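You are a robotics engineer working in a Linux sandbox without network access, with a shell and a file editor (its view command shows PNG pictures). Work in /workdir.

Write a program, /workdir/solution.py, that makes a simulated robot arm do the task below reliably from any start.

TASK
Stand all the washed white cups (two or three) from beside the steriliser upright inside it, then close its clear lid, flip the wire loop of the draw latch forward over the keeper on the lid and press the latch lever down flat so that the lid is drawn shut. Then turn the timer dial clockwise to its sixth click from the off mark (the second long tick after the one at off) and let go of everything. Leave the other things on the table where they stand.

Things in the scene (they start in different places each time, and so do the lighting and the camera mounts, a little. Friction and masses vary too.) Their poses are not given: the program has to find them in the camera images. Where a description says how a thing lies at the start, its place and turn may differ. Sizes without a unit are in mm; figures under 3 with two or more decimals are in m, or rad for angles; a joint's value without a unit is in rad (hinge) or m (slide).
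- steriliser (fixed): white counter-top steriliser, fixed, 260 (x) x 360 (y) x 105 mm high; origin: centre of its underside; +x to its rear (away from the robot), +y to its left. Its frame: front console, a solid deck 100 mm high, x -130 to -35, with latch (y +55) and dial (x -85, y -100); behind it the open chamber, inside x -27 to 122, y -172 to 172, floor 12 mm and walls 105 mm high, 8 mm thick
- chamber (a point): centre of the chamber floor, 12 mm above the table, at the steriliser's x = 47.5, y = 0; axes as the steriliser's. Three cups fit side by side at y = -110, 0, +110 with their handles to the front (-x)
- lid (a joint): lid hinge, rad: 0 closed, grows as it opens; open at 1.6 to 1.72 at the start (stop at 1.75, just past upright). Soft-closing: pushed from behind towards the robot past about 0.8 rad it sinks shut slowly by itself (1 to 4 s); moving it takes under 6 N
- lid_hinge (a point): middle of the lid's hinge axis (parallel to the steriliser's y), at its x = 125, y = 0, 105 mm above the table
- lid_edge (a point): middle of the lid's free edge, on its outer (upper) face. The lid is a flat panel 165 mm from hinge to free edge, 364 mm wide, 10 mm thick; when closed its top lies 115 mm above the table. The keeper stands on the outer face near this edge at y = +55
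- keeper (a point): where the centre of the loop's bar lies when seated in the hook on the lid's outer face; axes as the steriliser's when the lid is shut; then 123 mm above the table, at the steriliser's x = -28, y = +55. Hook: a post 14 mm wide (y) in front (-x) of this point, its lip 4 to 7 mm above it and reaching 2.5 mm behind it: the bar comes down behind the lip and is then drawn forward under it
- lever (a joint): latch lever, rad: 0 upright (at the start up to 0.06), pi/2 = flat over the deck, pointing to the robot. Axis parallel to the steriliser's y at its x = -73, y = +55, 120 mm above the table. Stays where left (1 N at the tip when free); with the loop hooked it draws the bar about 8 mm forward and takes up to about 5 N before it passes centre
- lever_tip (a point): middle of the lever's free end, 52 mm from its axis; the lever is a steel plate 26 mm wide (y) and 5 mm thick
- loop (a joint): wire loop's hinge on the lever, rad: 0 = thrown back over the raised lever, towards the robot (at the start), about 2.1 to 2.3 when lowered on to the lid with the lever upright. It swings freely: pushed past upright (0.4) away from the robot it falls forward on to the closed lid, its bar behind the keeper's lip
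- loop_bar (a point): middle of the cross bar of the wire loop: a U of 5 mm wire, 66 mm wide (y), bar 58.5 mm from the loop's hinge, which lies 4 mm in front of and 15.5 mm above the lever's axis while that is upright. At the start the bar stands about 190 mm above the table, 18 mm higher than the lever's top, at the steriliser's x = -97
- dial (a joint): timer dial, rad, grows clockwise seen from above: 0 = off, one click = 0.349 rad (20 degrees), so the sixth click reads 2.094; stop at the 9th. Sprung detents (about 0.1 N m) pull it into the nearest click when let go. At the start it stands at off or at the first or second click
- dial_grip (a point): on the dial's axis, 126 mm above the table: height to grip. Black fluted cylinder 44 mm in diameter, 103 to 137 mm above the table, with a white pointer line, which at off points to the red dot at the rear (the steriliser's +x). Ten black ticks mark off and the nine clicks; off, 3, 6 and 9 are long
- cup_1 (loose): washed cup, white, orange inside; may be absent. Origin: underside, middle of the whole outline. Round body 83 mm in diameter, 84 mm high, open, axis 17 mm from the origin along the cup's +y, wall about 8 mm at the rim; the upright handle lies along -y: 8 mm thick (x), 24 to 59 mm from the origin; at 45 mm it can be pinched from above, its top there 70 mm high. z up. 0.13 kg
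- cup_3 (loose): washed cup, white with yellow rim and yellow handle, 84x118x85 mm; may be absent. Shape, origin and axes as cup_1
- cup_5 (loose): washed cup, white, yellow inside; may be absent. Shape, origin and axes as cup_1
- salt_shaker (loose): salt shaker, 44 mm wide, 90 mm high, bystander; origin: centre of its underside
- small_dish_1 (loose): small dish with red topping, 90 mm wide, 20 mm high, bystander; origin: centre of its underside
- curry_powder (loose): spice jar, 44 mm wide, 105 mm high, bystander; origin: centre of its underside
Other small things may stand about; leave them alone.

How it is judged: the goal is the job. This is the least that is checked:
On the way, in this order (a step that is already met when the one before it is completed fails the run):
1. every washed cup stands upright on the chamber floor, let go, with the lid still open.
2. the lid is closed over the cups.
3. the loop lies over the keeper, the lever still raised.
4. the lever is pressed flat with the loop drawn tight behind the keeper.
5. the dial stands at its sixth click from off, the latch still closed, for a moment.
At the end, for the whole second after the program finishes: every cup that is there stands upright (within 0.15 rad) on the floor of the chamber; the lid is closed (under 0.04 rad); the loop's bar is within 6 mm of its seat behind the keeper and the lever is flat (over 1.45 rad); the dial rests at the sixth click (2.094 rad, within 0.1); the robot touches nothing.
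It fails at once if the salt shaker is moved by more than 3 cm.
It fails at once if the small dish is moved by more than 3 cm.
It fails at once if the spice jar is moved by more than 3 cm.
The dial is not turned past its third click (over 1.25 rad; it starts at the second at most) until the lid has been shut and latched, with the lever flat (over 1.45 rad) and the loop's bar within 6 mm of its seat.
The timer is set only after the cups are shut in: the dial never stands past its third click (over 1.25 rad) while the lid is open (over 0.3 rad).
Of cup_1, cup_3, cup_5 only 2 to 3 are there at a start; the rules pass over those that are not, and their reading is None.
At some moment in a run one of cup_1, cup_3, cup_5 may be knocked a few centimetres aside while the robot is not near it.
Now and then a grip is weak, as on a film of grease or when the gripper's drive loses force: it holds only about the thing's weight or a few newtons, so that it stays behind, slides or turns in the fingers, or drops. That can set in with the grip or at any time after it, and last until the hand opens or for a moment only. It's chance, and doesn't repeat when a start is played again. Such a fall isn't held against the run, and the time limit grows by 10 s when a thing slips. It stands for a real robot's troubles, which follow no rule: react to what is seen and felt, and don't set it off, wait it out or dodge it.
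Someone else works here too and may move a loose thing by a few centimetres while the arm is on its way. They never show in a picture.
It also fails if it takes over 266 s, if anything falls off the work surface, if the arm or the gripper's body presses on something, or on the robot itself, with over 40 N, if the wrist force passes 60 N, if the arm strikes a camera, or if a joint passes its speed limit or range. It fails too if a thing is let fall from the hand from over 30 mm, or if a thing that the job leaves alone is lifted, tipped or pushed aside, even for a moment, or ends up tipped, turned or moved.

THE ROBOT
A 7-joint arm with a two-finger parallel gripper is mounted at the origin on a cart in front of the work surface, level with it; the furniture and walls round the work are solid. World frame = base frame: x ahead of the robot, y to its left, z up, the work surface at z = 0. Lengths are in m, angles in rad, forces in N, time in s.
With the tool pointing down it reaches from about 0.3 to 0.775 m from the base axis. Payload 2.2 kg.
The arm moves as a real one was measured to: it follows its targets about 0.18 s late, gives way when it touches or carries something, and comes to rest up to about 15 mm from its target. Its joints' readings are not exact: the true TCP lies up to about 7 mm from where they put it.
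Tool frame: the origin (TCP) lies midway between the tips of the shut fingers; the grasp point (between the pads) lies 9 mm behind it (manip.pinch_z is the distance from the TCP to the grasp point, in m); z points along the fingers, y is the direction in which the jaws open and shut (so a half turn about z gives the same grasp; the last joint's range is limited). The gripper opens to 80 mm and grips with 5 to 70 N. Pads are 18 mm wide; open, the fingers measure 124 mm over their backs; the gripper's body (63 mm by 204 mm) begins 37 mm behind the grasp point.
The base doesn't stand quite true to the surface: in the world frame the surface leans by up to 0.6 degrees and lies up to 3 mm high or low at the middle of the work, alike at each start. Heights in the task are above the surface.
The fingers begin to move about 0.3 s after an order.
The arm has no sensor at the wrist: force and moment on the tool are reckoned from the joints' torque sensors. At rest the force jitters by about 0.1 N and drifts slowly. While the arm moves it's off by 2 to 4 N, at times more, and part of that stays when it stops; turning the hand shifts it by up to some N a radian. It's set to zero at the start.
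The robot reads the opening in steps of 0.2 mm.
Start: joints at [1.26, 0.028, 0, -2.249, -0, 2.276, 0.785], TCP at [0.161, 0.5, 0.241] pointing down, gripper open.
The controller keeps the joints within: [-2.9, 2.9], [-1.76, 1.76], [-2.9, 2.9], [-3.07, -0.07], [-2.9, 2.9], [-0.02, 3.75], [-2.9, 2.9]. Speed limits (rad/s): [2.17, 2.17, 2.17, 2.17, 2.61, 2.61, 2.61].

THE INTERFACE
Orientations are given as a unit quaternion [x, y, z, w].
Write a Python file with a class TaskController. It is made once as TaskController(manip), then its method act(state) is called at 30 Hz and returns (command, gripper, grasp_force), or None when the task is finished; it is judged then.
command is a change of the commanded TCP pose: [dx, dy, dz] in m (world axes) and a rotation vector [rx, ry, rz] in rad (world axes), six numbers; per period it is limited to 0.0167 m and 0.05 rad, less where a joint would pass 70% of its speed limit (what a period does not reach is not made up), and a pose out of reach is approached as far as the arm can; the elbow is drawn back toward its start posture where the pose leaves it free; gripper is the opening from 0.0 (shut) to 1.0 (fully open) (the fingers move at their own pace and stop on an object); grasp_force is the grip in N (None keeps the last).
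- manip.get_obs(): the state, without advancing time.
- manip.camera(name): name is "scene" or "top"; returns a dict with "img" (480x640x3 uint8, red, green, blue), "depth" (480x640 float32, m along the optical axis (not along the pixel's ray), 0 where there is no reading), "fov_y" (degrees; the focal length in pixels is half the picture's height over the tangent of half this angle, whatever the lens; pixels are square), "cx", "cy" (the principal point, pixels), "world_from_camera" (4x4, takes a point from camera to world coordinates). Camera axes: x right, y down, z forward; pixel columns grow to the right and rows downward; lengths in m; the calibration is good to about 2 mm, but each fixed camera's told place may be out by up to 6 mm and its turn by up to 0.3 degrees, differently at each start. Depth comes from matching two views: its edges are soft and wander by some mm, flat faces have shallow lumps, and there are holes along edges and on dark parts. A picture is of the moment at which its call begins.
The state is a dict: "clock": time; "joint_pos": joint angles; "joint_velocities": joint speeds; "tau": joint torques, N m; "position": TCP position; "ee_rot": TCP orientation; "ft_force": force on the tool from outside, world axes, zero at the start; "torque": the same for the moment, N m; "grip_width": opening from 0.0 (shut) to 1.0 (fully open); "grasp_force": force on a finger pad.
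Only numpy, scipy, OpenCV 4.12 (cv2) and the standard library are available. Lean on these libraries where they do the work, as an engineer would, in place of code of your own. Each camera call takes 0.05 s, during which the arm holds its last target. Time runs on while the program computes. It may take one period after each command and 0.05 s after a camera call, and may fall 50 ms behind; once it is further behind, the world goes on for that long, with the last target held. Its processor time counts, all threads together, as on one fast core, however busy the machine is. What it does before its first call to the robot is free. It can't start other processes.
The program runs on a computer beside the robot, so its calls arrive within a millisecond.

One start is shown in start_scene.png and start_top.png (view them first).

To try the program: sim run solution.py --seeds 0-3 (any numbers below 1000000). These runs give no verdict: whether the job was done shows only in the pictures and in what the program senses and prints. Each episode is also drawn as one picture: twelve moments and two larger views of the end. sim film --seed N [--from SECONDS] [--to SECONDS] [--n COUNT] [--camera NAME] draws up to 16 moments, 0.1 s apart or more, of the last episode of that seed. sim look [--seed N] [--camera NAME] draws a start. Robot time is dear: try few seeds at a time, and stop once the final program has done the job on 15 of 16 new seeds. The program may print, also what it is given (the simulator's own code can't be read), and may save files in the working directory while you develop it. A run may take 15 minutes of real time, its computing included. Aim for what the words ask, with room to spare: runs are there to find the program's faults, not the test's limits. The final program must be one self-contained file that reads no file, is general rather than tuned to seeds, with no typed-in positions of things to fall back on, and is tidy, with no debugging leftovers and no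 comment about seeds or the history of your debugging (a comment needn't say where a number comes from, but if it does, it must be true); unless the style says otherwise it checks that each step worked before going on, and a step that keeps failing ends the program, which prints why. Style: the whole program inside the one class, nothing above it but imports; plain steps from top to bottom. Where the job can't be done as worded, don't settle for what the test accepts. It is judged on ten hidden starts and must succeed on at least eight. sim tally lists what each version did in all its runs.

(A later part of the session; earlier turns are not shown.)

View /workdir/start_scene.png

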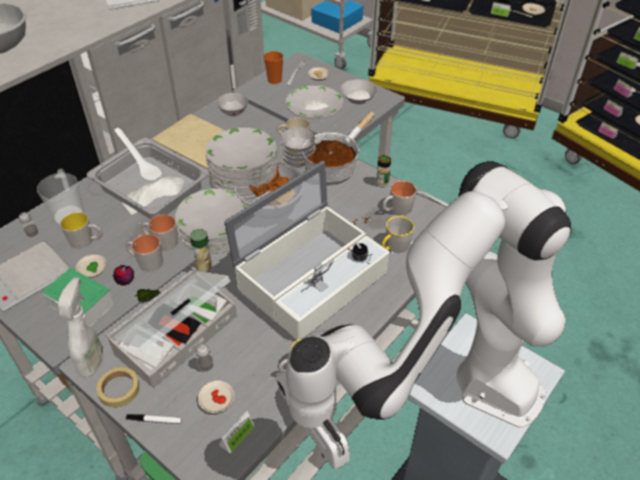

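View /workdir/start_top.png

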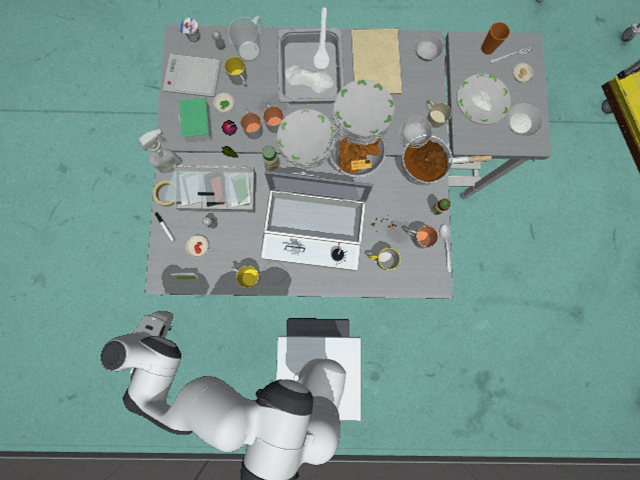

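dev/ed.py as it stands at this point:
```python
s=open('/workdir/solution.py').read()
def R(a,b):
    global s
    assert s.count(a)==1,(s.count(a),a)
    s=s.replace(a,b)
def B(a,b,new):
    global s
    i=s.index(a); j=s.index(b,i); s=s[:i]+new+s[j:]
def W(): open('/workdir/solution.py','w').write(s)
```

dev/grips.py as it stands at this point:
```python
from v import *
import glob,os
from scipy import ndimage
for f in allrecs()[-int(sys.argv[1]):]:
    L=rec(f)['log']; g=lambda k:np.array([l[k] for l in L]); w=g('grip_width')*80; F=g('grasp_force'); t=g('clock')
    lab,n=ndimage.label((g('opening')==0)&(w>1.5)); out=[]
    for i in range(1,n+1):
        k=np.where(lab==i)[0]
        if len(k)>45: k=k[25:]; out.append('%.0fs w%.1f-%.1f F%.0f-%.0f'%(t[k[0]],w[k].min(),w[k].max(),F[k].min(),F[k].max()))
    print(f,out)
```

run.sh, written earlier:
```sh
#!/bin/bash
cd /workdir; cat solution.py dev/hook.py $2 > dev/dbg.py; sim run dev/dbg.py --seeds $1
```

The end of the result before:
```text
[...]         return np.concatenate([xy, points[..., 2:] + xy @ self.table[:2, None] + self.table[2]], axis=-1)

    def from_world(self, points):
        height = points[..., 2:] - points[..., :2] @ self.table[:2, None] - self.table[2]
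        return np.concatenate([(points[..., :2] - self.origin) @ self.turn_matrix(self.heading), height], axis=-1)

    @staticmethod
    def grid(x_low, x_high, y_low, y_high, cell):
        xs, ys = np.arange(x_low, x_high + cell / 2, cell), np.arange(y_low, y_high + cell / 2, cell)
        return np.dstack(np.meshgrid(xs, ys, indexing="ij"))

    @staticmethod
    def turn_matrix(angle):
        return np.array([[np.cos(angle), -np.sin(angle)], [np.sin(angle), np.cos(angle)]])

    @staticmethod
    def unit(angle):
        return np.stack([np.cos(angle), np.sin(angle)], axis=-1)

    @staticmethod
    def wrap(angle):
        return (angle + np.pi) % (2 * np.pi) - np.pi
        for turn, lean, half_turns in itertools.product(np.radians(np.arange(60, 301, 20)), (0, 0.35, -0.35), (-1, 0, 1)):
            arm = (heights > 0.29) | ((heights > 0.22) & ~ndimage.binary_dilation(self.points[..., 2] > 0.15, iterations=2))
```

```bash
cd /workdir/dev; python3 - <<'E'
from ed import *
R("""        self.say(f"{count} cups found")
""","""        if count not in (2, 3):
            raise RuntimeError(f"{count} cups are seen within reach instead of two or three")
        self.say(f"{count} cups found")
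""")
R("""        for turn, lean, half_turns in itertools.product(np.radians(np.arange(60, 301, 20)), (0, 0.35, -0.35), (-1, 0, 1)):
            rim = cup[2] + turn
""","""        rims = cup[2] + np.radians(np.arange(60, 301, 20))
        for rim, lean, half_turns in itertools.product(rims, (0, 0.35, -0.35), (-1, 0, 1)):
""")
R("""            arm = (heights > 0.29) | ((heights > 0.22) & ~ndimage.binary_dilation(self.points[..., 2] > 0.15, iterations=2))
""","""            tall_before = ndimage.binary_dilation(self.points[..., 2] > 0.15, iterations=2)
            arm = heights > np.where(tall_before, 0.29, 0.22)
""")
R("""            near = [c for c in cups if np.hypot(*(c - cup)[:2]) < 0.1 and self.in_plain_view(c)]
""","""            near = [c for c in cups
                    if np.hypot(*(c - cup)[:2]) < 0.1 and not self.in_chamber(c) and self.in_plain_view(c)]
""")
B("        \"\"\"Creep in a direction","            raise RuntimeError(\"the steriliser is not felt where it is seen\")\n        return",'''        """Creep in a direction until the hand is stopped by a force; the position there."""
        pressing, progress = self.force_guard(direction, 7.0), collections.deque(maxlen=4)

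        def stopped():
            progress.append(self.tcp()[:3] @ direction)
            return pressing() and progress[-1] - progress[0] < 0.001

        if not (yield from self.move(self.target + self.pose(*direction) * distance, speed=0.035, stop=stopped)):
''')
R("""        self.depth = None
""","""        self.depth = self.hidden = None
        self.lever_on_stop = False
""")
R("""    def load_cups(self, count):
""","""    def load_cups(self, count):
        \"\"\"Move cups until a look from well clear shows all of them upright in the chamber.\"\"\"
""")
R("    # --------------------------------------------------------------------- cups\n","    # --------------------------------------------------------------------- cups\n    # A cup is (x, y of its axis, direction of its handle, height of its base).\n")
R('"""Upright cups within reach, each as (x, y, handle direction, base height)."""','"""The upright cups within reach."""')
W()
E
cd ..; time sim run solution.py --seeds 100-107
```

```text
seed 100: ran (97.45 s, 5.52 s of it while the program computed)
  peaks (forces smoothed over 0.04 s; joint_speed as a share of its limit): {'wrist_N': 19.23, 'joint_speed': 0.54}; upsets: ['cup_5 knocked at 7.7 s']
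  printed:
      0.0 s  2 cups found
     13.6 s  arm offset [6.2 6.2 5.6] mm
     31.8 s  cup set down
     49.0 s  cup set down
     51.5 s  2 cups stand in the chamber
     63.5 s  lid closed
     69.9 s  loop over the keeper
     80.0 s  lever flat
     80.0 s  dial reads 0.0 clicks
     95.3 s  dial reads 6.0 clicks
     95.3 s  dial set
seed 101: ran (114.39 s, 6.29 s of it while the program computed)
  peaks (forces smoothed over 0.04 s; joint_speed as a share of its limit): {'wrist_N': 19.11, 'joint_speed': 0.55}; upsets: ['cup_1 knocked at 28.8 s']
  printed:
      0.0 s  3 cups found
     13.8 s  arm offset [ 2.4 -1.4  6.2] mm
     32.9 s  cup set down
     51.5 s  cup set down
     67.8 s  cup set down
     70.2 s  3 cups stand in the chamber
     81.8 s  lid closed
     88.2 s  loop over the keeper
     98.1 s  lever flat
     98.1 s  dial reads 1.1 clicks
    112.2 s  dial reads 6.0 clicks
    112.2 s  dial set
seed 102: ran (115.7 s, 6.0 s of it while the program computed)
  peaks (forces smoothed over 0.04 s; joint_speed as a share of its limit): {'wrist_N': 19.63, 'joint_speed': 0.54}; upsets: ['cup_3 knocked at 10.3 s', 'cup_1 was moved 26 mm at 53.7 s']
  printed:
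      0.0 s  3 cups found
     14.1 s  arm offset [-1.5 -8.3 -2.4] mm
     31.8 s  cup set down
     52.2 s  cup set down
     68.3 s  cup set down
     70.8 s  3 cups stand in the chamber
     82.6 s  lid closed
     89.1 s  loop over the keeper
     99.3 s  lever flat
     99.3 s  dial reads 1.0 clicks
    113.4 s  dial reads 5.9 clicks
    113.4 s  dial set
seed 103: ran (114.84 s, 7.24 s of it while the program computed)
  peaks (forces smoothed over 0.04 s; joint_speed as a share of its limit): {'wrist_N': 20.21, 'joint_speed': 0.54}; upsets: ['cup_3 knocked at 24.0 s', 'cup_1 was moved 18 mm at 51.8 s']
  printed:
      0.0 s  3 cups found
     13.9 s  arm offset [  4.4 -11.2   6.7] mm
     31.6 s  cup set down
     50.4 s  cup set down
     68.5 s  cup set down
     72.0 s  3 cups stand in the chamber
     83.4 s  lid closed
     89.8 s  loop over the keeper
     99.2 s  lever flat
     99.2 s  dial reads 2.2 clicks
    112.4 s  dial reads 5.8 clicks
    112.4 s  dial set
seed 104: ran (144.72 s, 7.96 s of it while the program computed)
  peaks (forces smoothed over 0.04 s; joint_speed as a share of its limit): {'wrist_N': 17.63, 'joint_speed': 0.55}; upsets: ['cup_1 knocked at 27.5 s']
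  printed:
      0.0 s  3 cups found
     13.3 s  arm offset [ 8.4 -3.7  7.1] mm
     22.4 s  the grip gave way during the lift
     51.5 s  cup set down
     70.6 s  cup set down
     78.3 s  the grip gave way during the lift
     96.6 s  cup set down
     99.4 s  3 cups stand in the chamber
    111.6 s  lid closed
    118.0 s  loop over the keeper
    128.3 s  lever flat
    128.3 s  dial reads 2.2 clicks
    142.4 s  dial reads 5.9 clicks
    142.4 s  dial set
seed 105: ran (106.42 s, 6.32 s of it while the program computed)
  peaks (forces smoothed over 0.04 s; joint_speed as a share of its limit): {'wrist_N': 18.96, 'joint_speed': 0.54}; upsets: ['cup_1 knocked at 27.6 s', 'cup_1 was moved 29 mm at 37.1 s']
  printed:
      0.0 s  2 cups found
     14.1 s  arm offset [  0.1 -12.8   2.2] mm
     32.6 s  cup set down
     39.0 s  no hold on the rim
     59.0 s  cup set down
     61.3 s  2 cups stand in the chamber
     73.1 s  lid closed
     79.9 s  loop over the keeper
     90.1 s  lever flat
     90.1 s  dial reads 0.9 clicks
    104.2 s  dial reads 5.8 clicks
    104.2 s  dial set
seed 106: ran (95.59 s, 4.42 s of it while the program computed)
  peaks (forces smoothed over 0.04 s; joint_speed as a share of its limit): {'wrist_N': 20.12, 'joint_speed': 0.55}; upsets: ['cup_1 knocked at 47.8 s']
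  printed:
      0.0 s  2 cups found
     12.5 s  arm offset [7.4 2.5 5.1] mm
     30.9 s  cup set down
     47.9 s  cup set down
     51.3 s  2 cups stand in the chamber
     62.8 s  lid closed
     69.3 s  loop over the keeper
     79.1 s  lever flat
     79.1 s  dial reads 1.1 clicks
     93.3 s  dial reads 6.0 clicks
     93.3 s  dial set
seed 107: ran (117.67 s, 5.63 s of it while the program computed)
  peaks (forces smoothed over 0.04 s; joint_speed as a share of its limit): {'wrist_N': 17.96, 'joint_speed': 0.54}; upsets: ['cup_3 knocked at 50.2 s']
  printed:
      0.0 s  3 cups found
     13.3 s  arm offset [3.3 2.9 5.8] mm
     31.6 s  cup set down
     50.2 s  cup set down
     66.7 s  cup set down
     70.6 s  3 cups stand in the chamber
     82.8 s  lid closed
     89.3 s  loop over the keeper
     99.7 s  lever flat
     99.7 s  dial reads 0.0 clicks
    115.4 s  dial reads 5.8 clicks
    115.4 s  dial set
seed 100 drawn, picture: /workdir/pics/film_41_100.png
seed 101 drawn, picture: /workdir/pics/film_41_101.png
seed 102 drawn, picture: /workdir/pics/film_41_102.png
seed 103 drawn, picture: /workdir/pics/film_41_103.png
seed 104 drawn, picture: /workdir/pics/film_41_104.png
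seed 105 drawn, picture: /workdir/pics/film_41_105.png
seed 106 drawn, picture: /workdir/pics/film_41_106.png
seed 107 drawn, picture: /workdir/pics/film_41_107.png
8 run

real	9m52.568s
user	0m0.041s
sys	0m0.008s
```

```bash
cd /workdir/dev; cat > ends.py <<'E'
import cv2,sys,glob,numpy as np,os
ims=[]
for s in range(int(sys.argv[1]),int(sys.argv[2])+1):
    f=sorted(glob.glob('/workdir/pics/film_*_%d.png'%s),key=os.path.getmtime)[0]; im=cv2.imread(f)[675:]
    a=cv2.resize(im[150:290,140:440],None,fx=3,fy=3,interpolation=cv2.INTER_CUBIC); cv2.putText(a,str(s),(5,25),0,.8,(0,0,255),2); ims.append(a)
cv2.imwrite('/workdir/pics/all.png',np.vstack([np.hstack(ims[i:i+2]) for i in range(0,len(ims),2)]))
E
python3 ends.py 100 107; ./run.sh 104 | grep -v "cups \[\["; python3 grips.py 1
```

View /workdir/pics/all.png

```text
seed 104: ran (116.24 s, 5.72 s of it while the program computed)
  peaks (forces smoothed over 0.04 s; joint_speed as a share of its limit): {'wrist_N': 19.55, 'joint_speed': 0.55}; upsets: ['cup_1 knocked at 27.5 s']
  printed:
      0.0 s  3 cups found
     13.4 s  arm offset [ 8.4 -3.7  7.2] mm
            plan [np.float64(0.012), array([-0.198, -0.28 ,  0.063,  1.71 ,  0.   ]), array([ 0.03 , -0.08 ,  0.075,  0.   ,  0.   ])]
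     31.6 s  cup set down
            plan [np.float64(0.012), array([ 0.006, -0.332,  0.063,  1.815,  0.   ]), array([0.034, 0.08 , 0.075, 0.   , 0.   ])]
     50.6 s  cup set down
            plan [np.float64(0.02), array([-0.042,  0.291,  0.063,  1.431,  0.   ]), array([ 0.03 , -0.026,  0.075,  0.   ,  0.   ])]
     67.6 s  cup set down
     70.4 s  3 cups stand in the chamber
     82.6 s  lid closed
     89.0 s  loop over the keeper
     99.4 s  lever flat
     99.4 s  dial reads 2.2 clicks
    113.5 s  dial reads 5.9 clicks
    113.5 s  dial set
    /workdir/data/r_520_-63.pkl
seed 104 drawn, picture: /workdir/pics/film_42_104.png
1 run
520_-63 ['22s w4.4-4.4 F38-39', '40s w4.4-4.6 F37-38', '58s w4.6-4.6 F41-41', '106s w43.2-43.2 F40-40']
```

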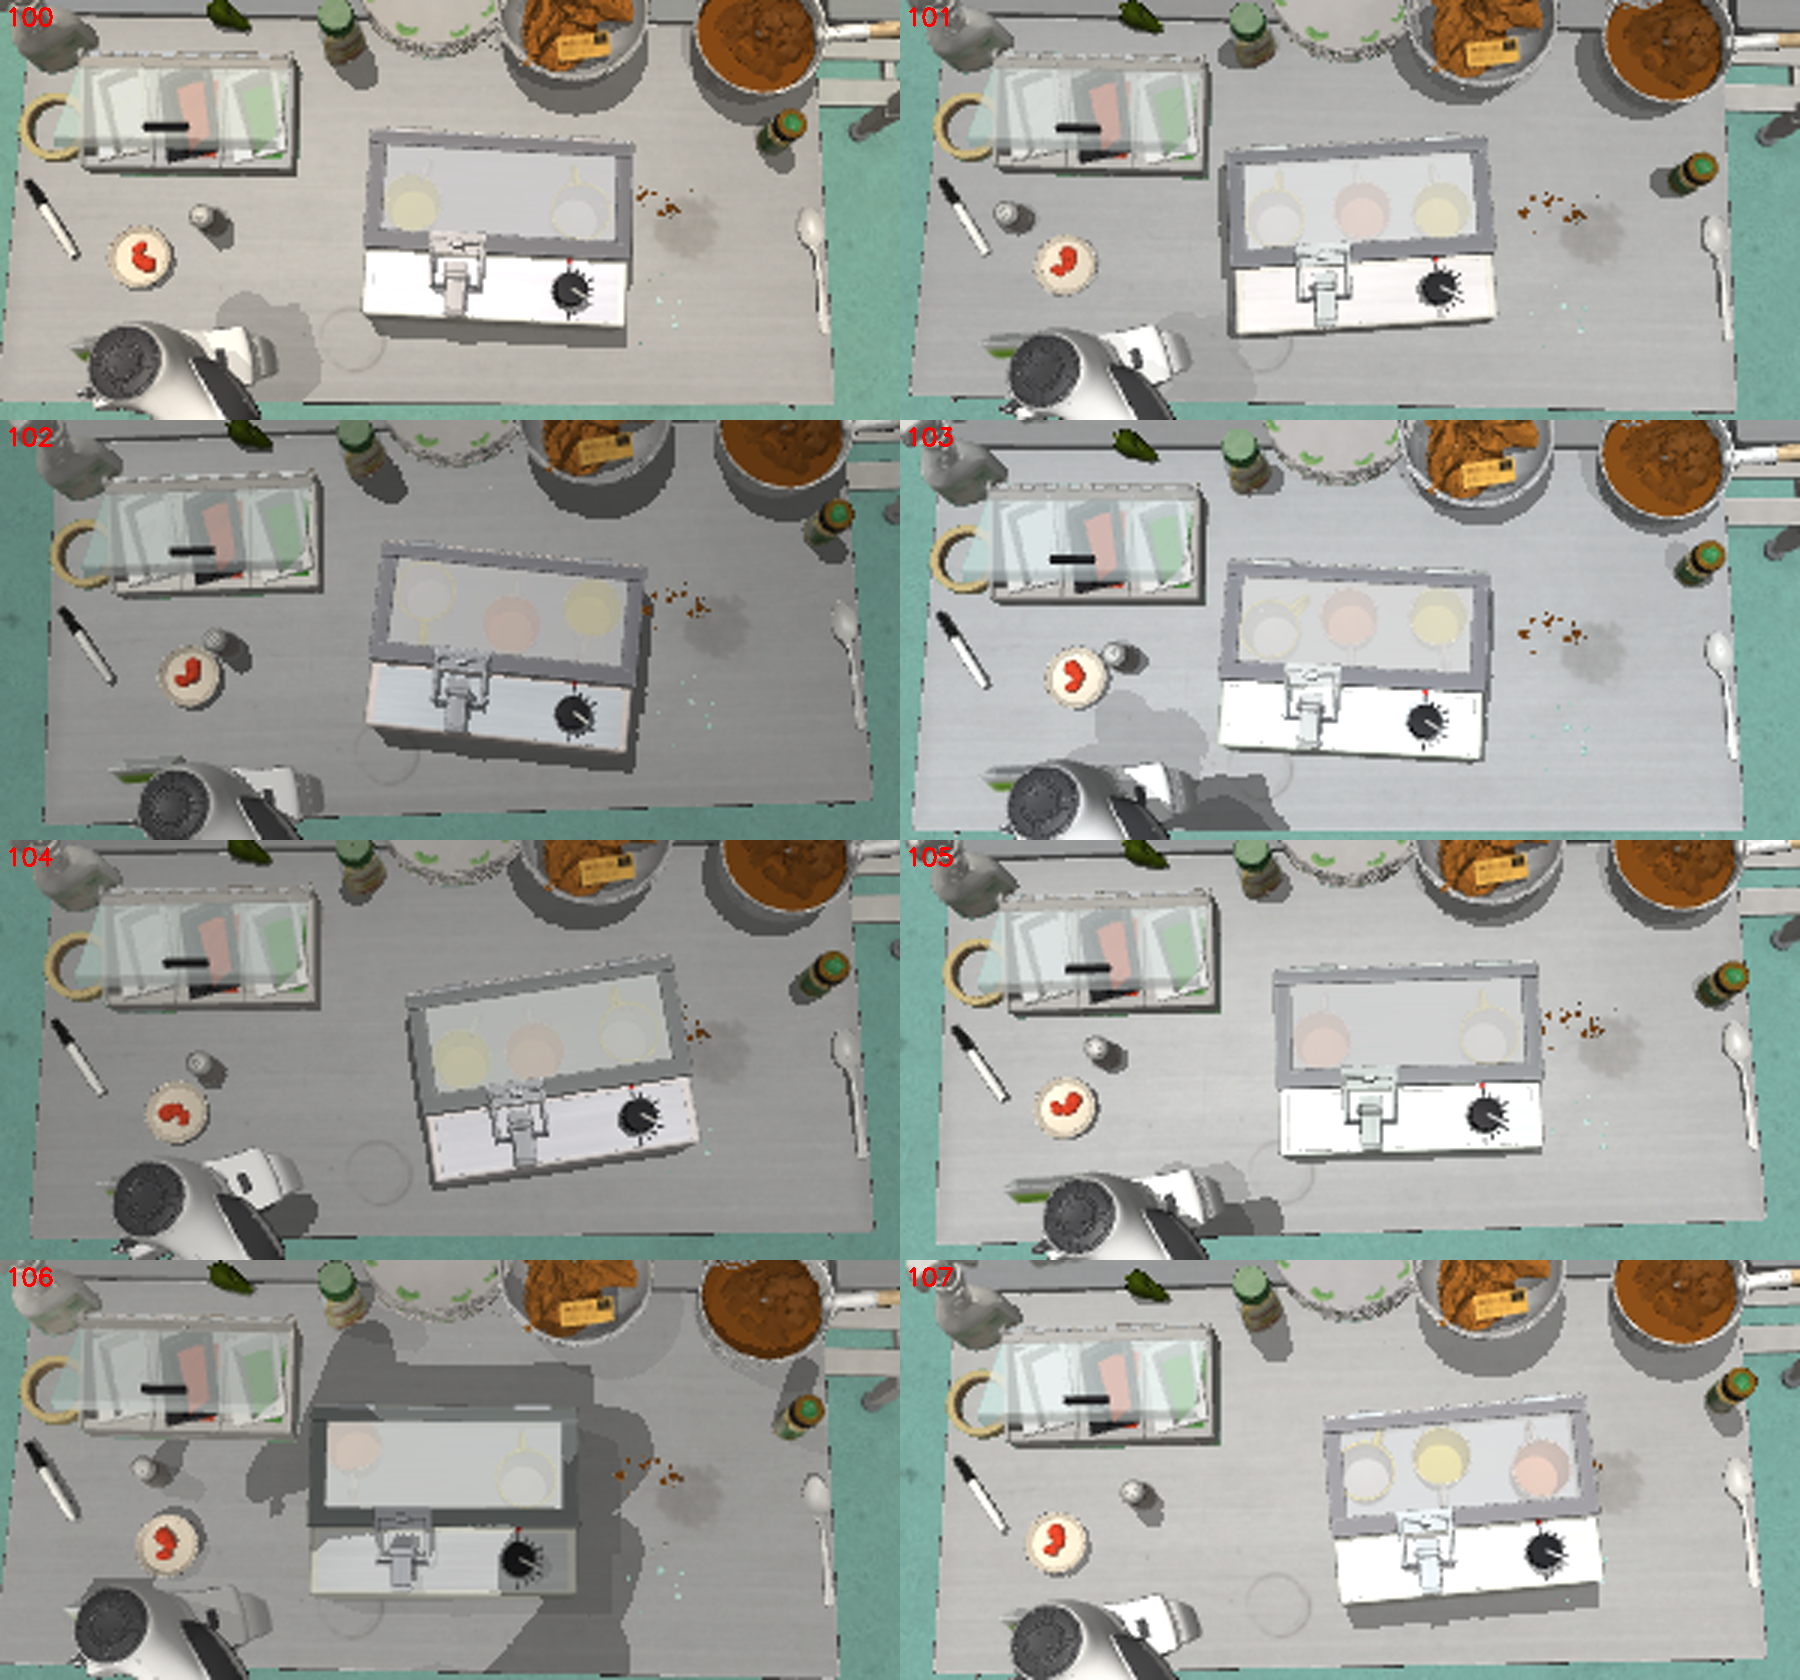

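```bash
cd /workdir; sim run solution.py --seeds 108-115 | grep -v -E "drawn|arm offset"; python3 dev/ends.py 108 115; sim tally
```

View /workdir/pics/all.png

```text
seed 108: ran (117.61 s, 6.61 s of it while the program computed)
  peaks (forces smoothed over 0.04 s; joint_speed as a share of its limit): {'wrist_N': 19.64, 'joint_speed': 0.55}; upsets: ['cup_1 was moved 27 mm at 3.2 s', 'cup_3 knocked at 53.9 s']
  printed:
      0.0 s  3 cups found
     32.4 s  cup set down
     54.0 s  cup set down
     70.8 s  cup set down
     73.2 s  3 cups stand in the chamber
     84.7 s  lid closed
     91.2 s  loop over the keeper
    100.9 s  lever flat
    100.9 s  dial reads 0.9 clicks
    115.4 s  dial reads 5.9 clicks
    115.4 s  dial set
seed 109: ran (117.08 s, 5.92 s of it while the program computed)
  peaks (forces smoothed over 0.04 s; joint_speed as a share of its limit): {'wrist_N': 18.22, 'joint_speed': 0.56}
  printed:
      0.0 s  3 cups found
     32.8 s  cup set down
     51.5 s  cup set down
     68.1 s  cup set down
     71.8 s  3 cups stand in the chamber
     83.9 s  lid closed
     90.2 s  loop over the keeper
    100.4 s  lever flat
    100.4 s  dial reads 1.1 clicks
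    115.0 s  dial reads 5.9 clicks
    115.0 s  dial set
seed 110: ran (98.81 s, 6.47 s of it while the program computed)
  peaks (forces smoothed over 0.04 s; joint_speed as a share of its limit): {'wrist_N': 18.52, 'joint_speed': 0.54}; upsets: ['cup_5 knocked at 46.2 s']
  printed:
      0.0 s  2 cups found
     32.7 s  cup set down
     49.4 s  cup set down
     53.0 s  2 cups stand in the chamber
     65.2 s  lid closed
     71.5 s  loop over the keeper
     81.9 s  lever flat
     81.9 s  dial reads 2.2 clicks
     96.1 s  dial reads 5.9 clicks
     96.1 s  dial set
seed 111: ran (98.45 s, 4.75 s of it while the program computed)
  peaks (forces smoothed over 0.04 s; joint_speed as a share of its limit): {'wrist_N': 18.66, 'joint_speed': 0.55}; upsets: ['cup_3 knocked at 12.2 s']
  printed:
      0.0 s  2 cups found
     32.1 s  cup set down
     48.6 s  cup set down
     52.2 s  2 cups stand in the chamber
     64.5 s  lid closed
     70.9 s  loop over the keeper
     81.5 s  lever flat
     81.5 s  dial reads 0.9 clicks
     96.2 s  dial reads 5.9 clicks
     96.2 s  dial set
seed 112: ran (134.41 s, 7.77 s of it while the program computed)
  peaks (forces smoothed over 0.04 s; joint_speed as a share of its limit): {'wrist_N': 21.35, 'joint_speed': 0.54}; upsets: ['cup_1 knocked at 50.9 s']
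  printed:
      0.0 s  3 cups found
     30.4 s  cup set down
     50.9 s  cup set down
     53.4 s  a cup in the chamber has shifted and takes up the room
     70.4 s  cup set down
     87.9 s  cup set down
     91.3 s  3 cups stand in the chamber
    102.7 s  lid closed
    108.9 s  loop over the keeper
    118.2 s  lever flat
    118.2 s  dial reads -0.2 clicks
    132.1 s  dial reads 5.9 clicks
    132.1 s  dial set
seed 113: ran (116.7 s, 6.9 s of it while the program computed)
  peaks (forces smoothed over 0.04 s; joint_speed as a share of its limit): {'wrist_N': 18.81, 'joint_speed': 0.56}
  printed:
      0.0 s  3 cups found
     32.9 s  cup set down
     51.8 s  cup set down
     68.9 s  cup set down
     71.4 s  3 cups stand in the chamber
     83.2 s  lid closed
     89.7 s  loop over the keeper
     99.3 s  lever flat
     99.3 s  dial reads 0.3 clicks
    114.4 s  dial reads 6.0 clicks
    114.4 s  dial set
seed 114: ran (116.67 s, 7.2 s of it while the program computed)
  peaks (forces smoothed over 0.04 s; joint_speed as a share of its limit): {'wrist_N': 21.56, 'joint_speed': 0.54}; upsets: ['cup_1 knocked at 10.3 s']
  printed:
      0.0 s  3 cups found
     30.9 s  cup set down
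     52.5 s  cup set down
     69.4 s  cup set down
     72.8 s  3 cups stand in the chamber
     84.4 s  lid closed
     90.7 s  loop over the keeper
     98.8 s  lever flat
     98.8 s  dial reads 0.4 clicks
    114.6 s  dial reads 6.0 clicks
    114.6 s  dial set
seed 115: ran (116.01 s, 7.04 s of it while the program computed)
  peaks (forces smoothed over 0.04 s; joint_speed as a share of its limit): {'wrist_N': 19.47, 'joint_speed': 0.55}; upsets: ['cup_1 knocked at 32.3 s']
  printed:
      0.0 s  3 cups found
     33.1 s  cup set down
     51.6 s  cup set down
     68.8 s  cup set down
     71.3 s  3 cups stand in the chamber
     83.2 s  lid closed
     89.5 s  loop over the keeper
     99.4 s  lever flat
     99.4 s  dial reads 0.9 clicks
    114.0 s  dial reads 5.8 clicks
    114.0 s  dial set
8 run
version 1, dev/grab.py: 12 runs, on seeds 0-11; peak wrist force 0 N, highest fall 0 mm, largest shift of a thing to be left alone 0 mm
version 2, dev/exp1.py: 2 runs, on seeds 0-1; peak wrist force 16 N, highest fall 0 mm, largest shift of a thing to be left alone 0 mm
version 3, dev/dbg.py: 2 runs, on seeds 0-1; peak wrist force 20 N, highest fall 0 mm, largest shift of a thing to be left alone 0 mm
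version 4, dev/dbg.py: 4 runs, on seeds 1-4; peak wrist force 20 N, highest fall 0 mm, largest shift of a thing to be left alone 0 mm
version 5, dev/dbg.py: 8 runs, on seeds 3,5-11; peak wrist force 20 N, highest fall 0 mm, largest shift of a thing to be left alone 0 mm
version 6, dev/dbg.py: 4 runs, on seeds 10-13; peak wrist force 21 N, highest fall 0 mm, largest shift of a thing to be left alone 1 mm
version 7, dev/dbg.py: 1 runs, on seeds 11; peak wrist force 21 N, highest fall 0 mm, largest shift of a thing to be left alone 0 mm
version 8, solution.py as it stands: 16 runs, on seeds 100-115; peak wrist force 22 N, highest fall 0 mm, largest shift of a thing to be left alone 1 mm
version 9, dev/dbg.py: 1 runs, on seeds 104; peak wrist force 20 N, highest fall 0 mm, largest shift of a thing to be left alone 0 mm
```

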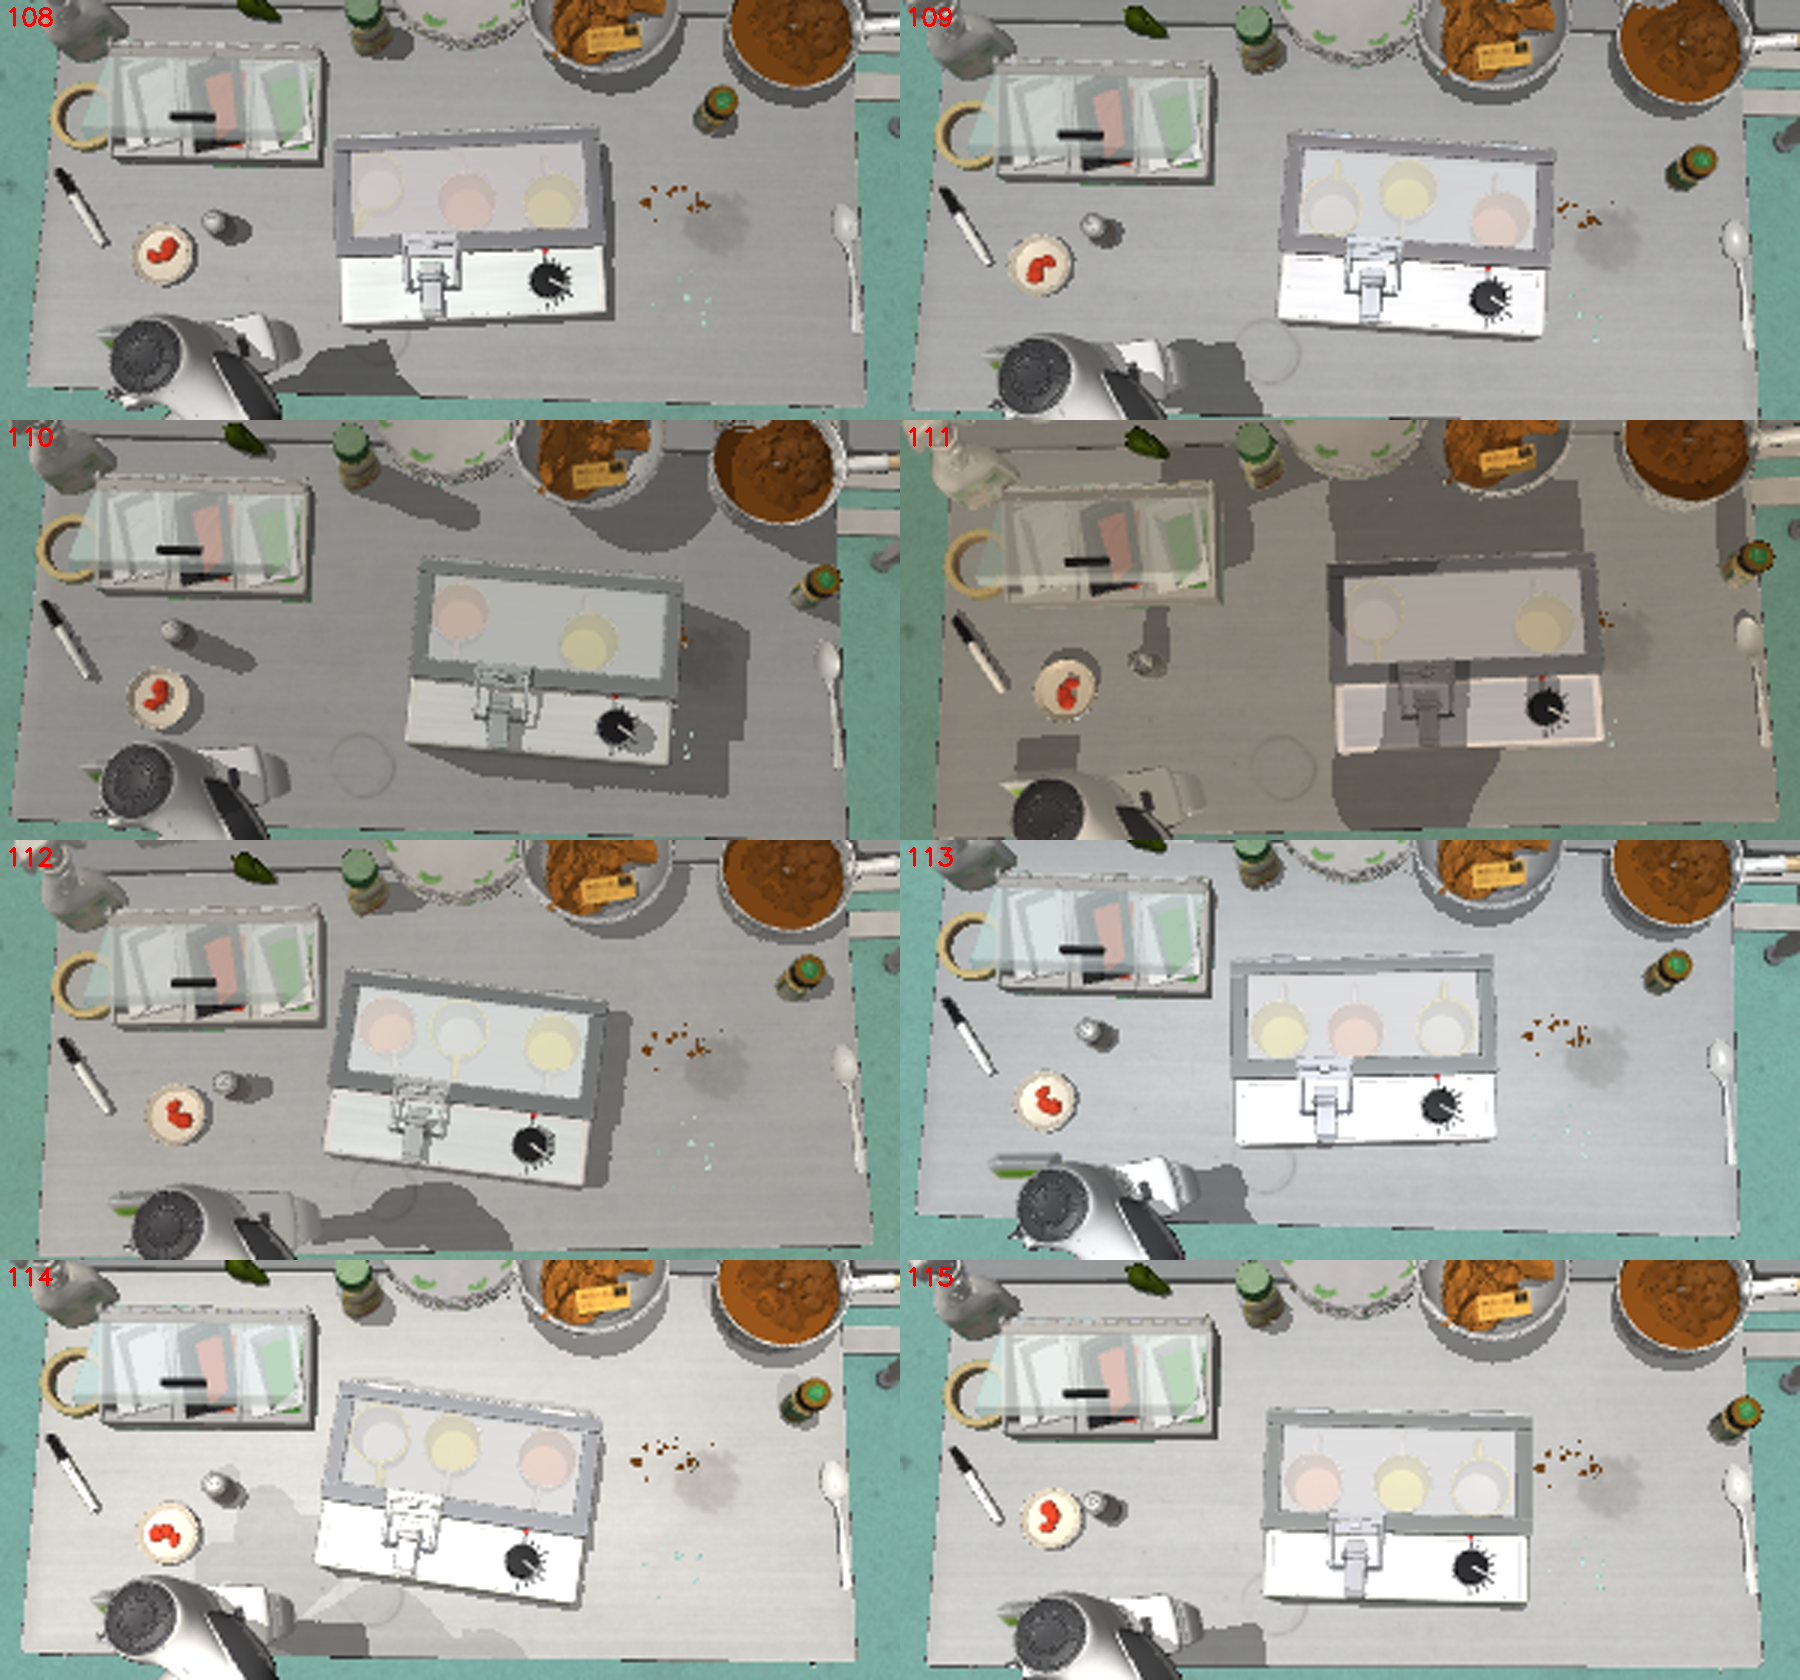

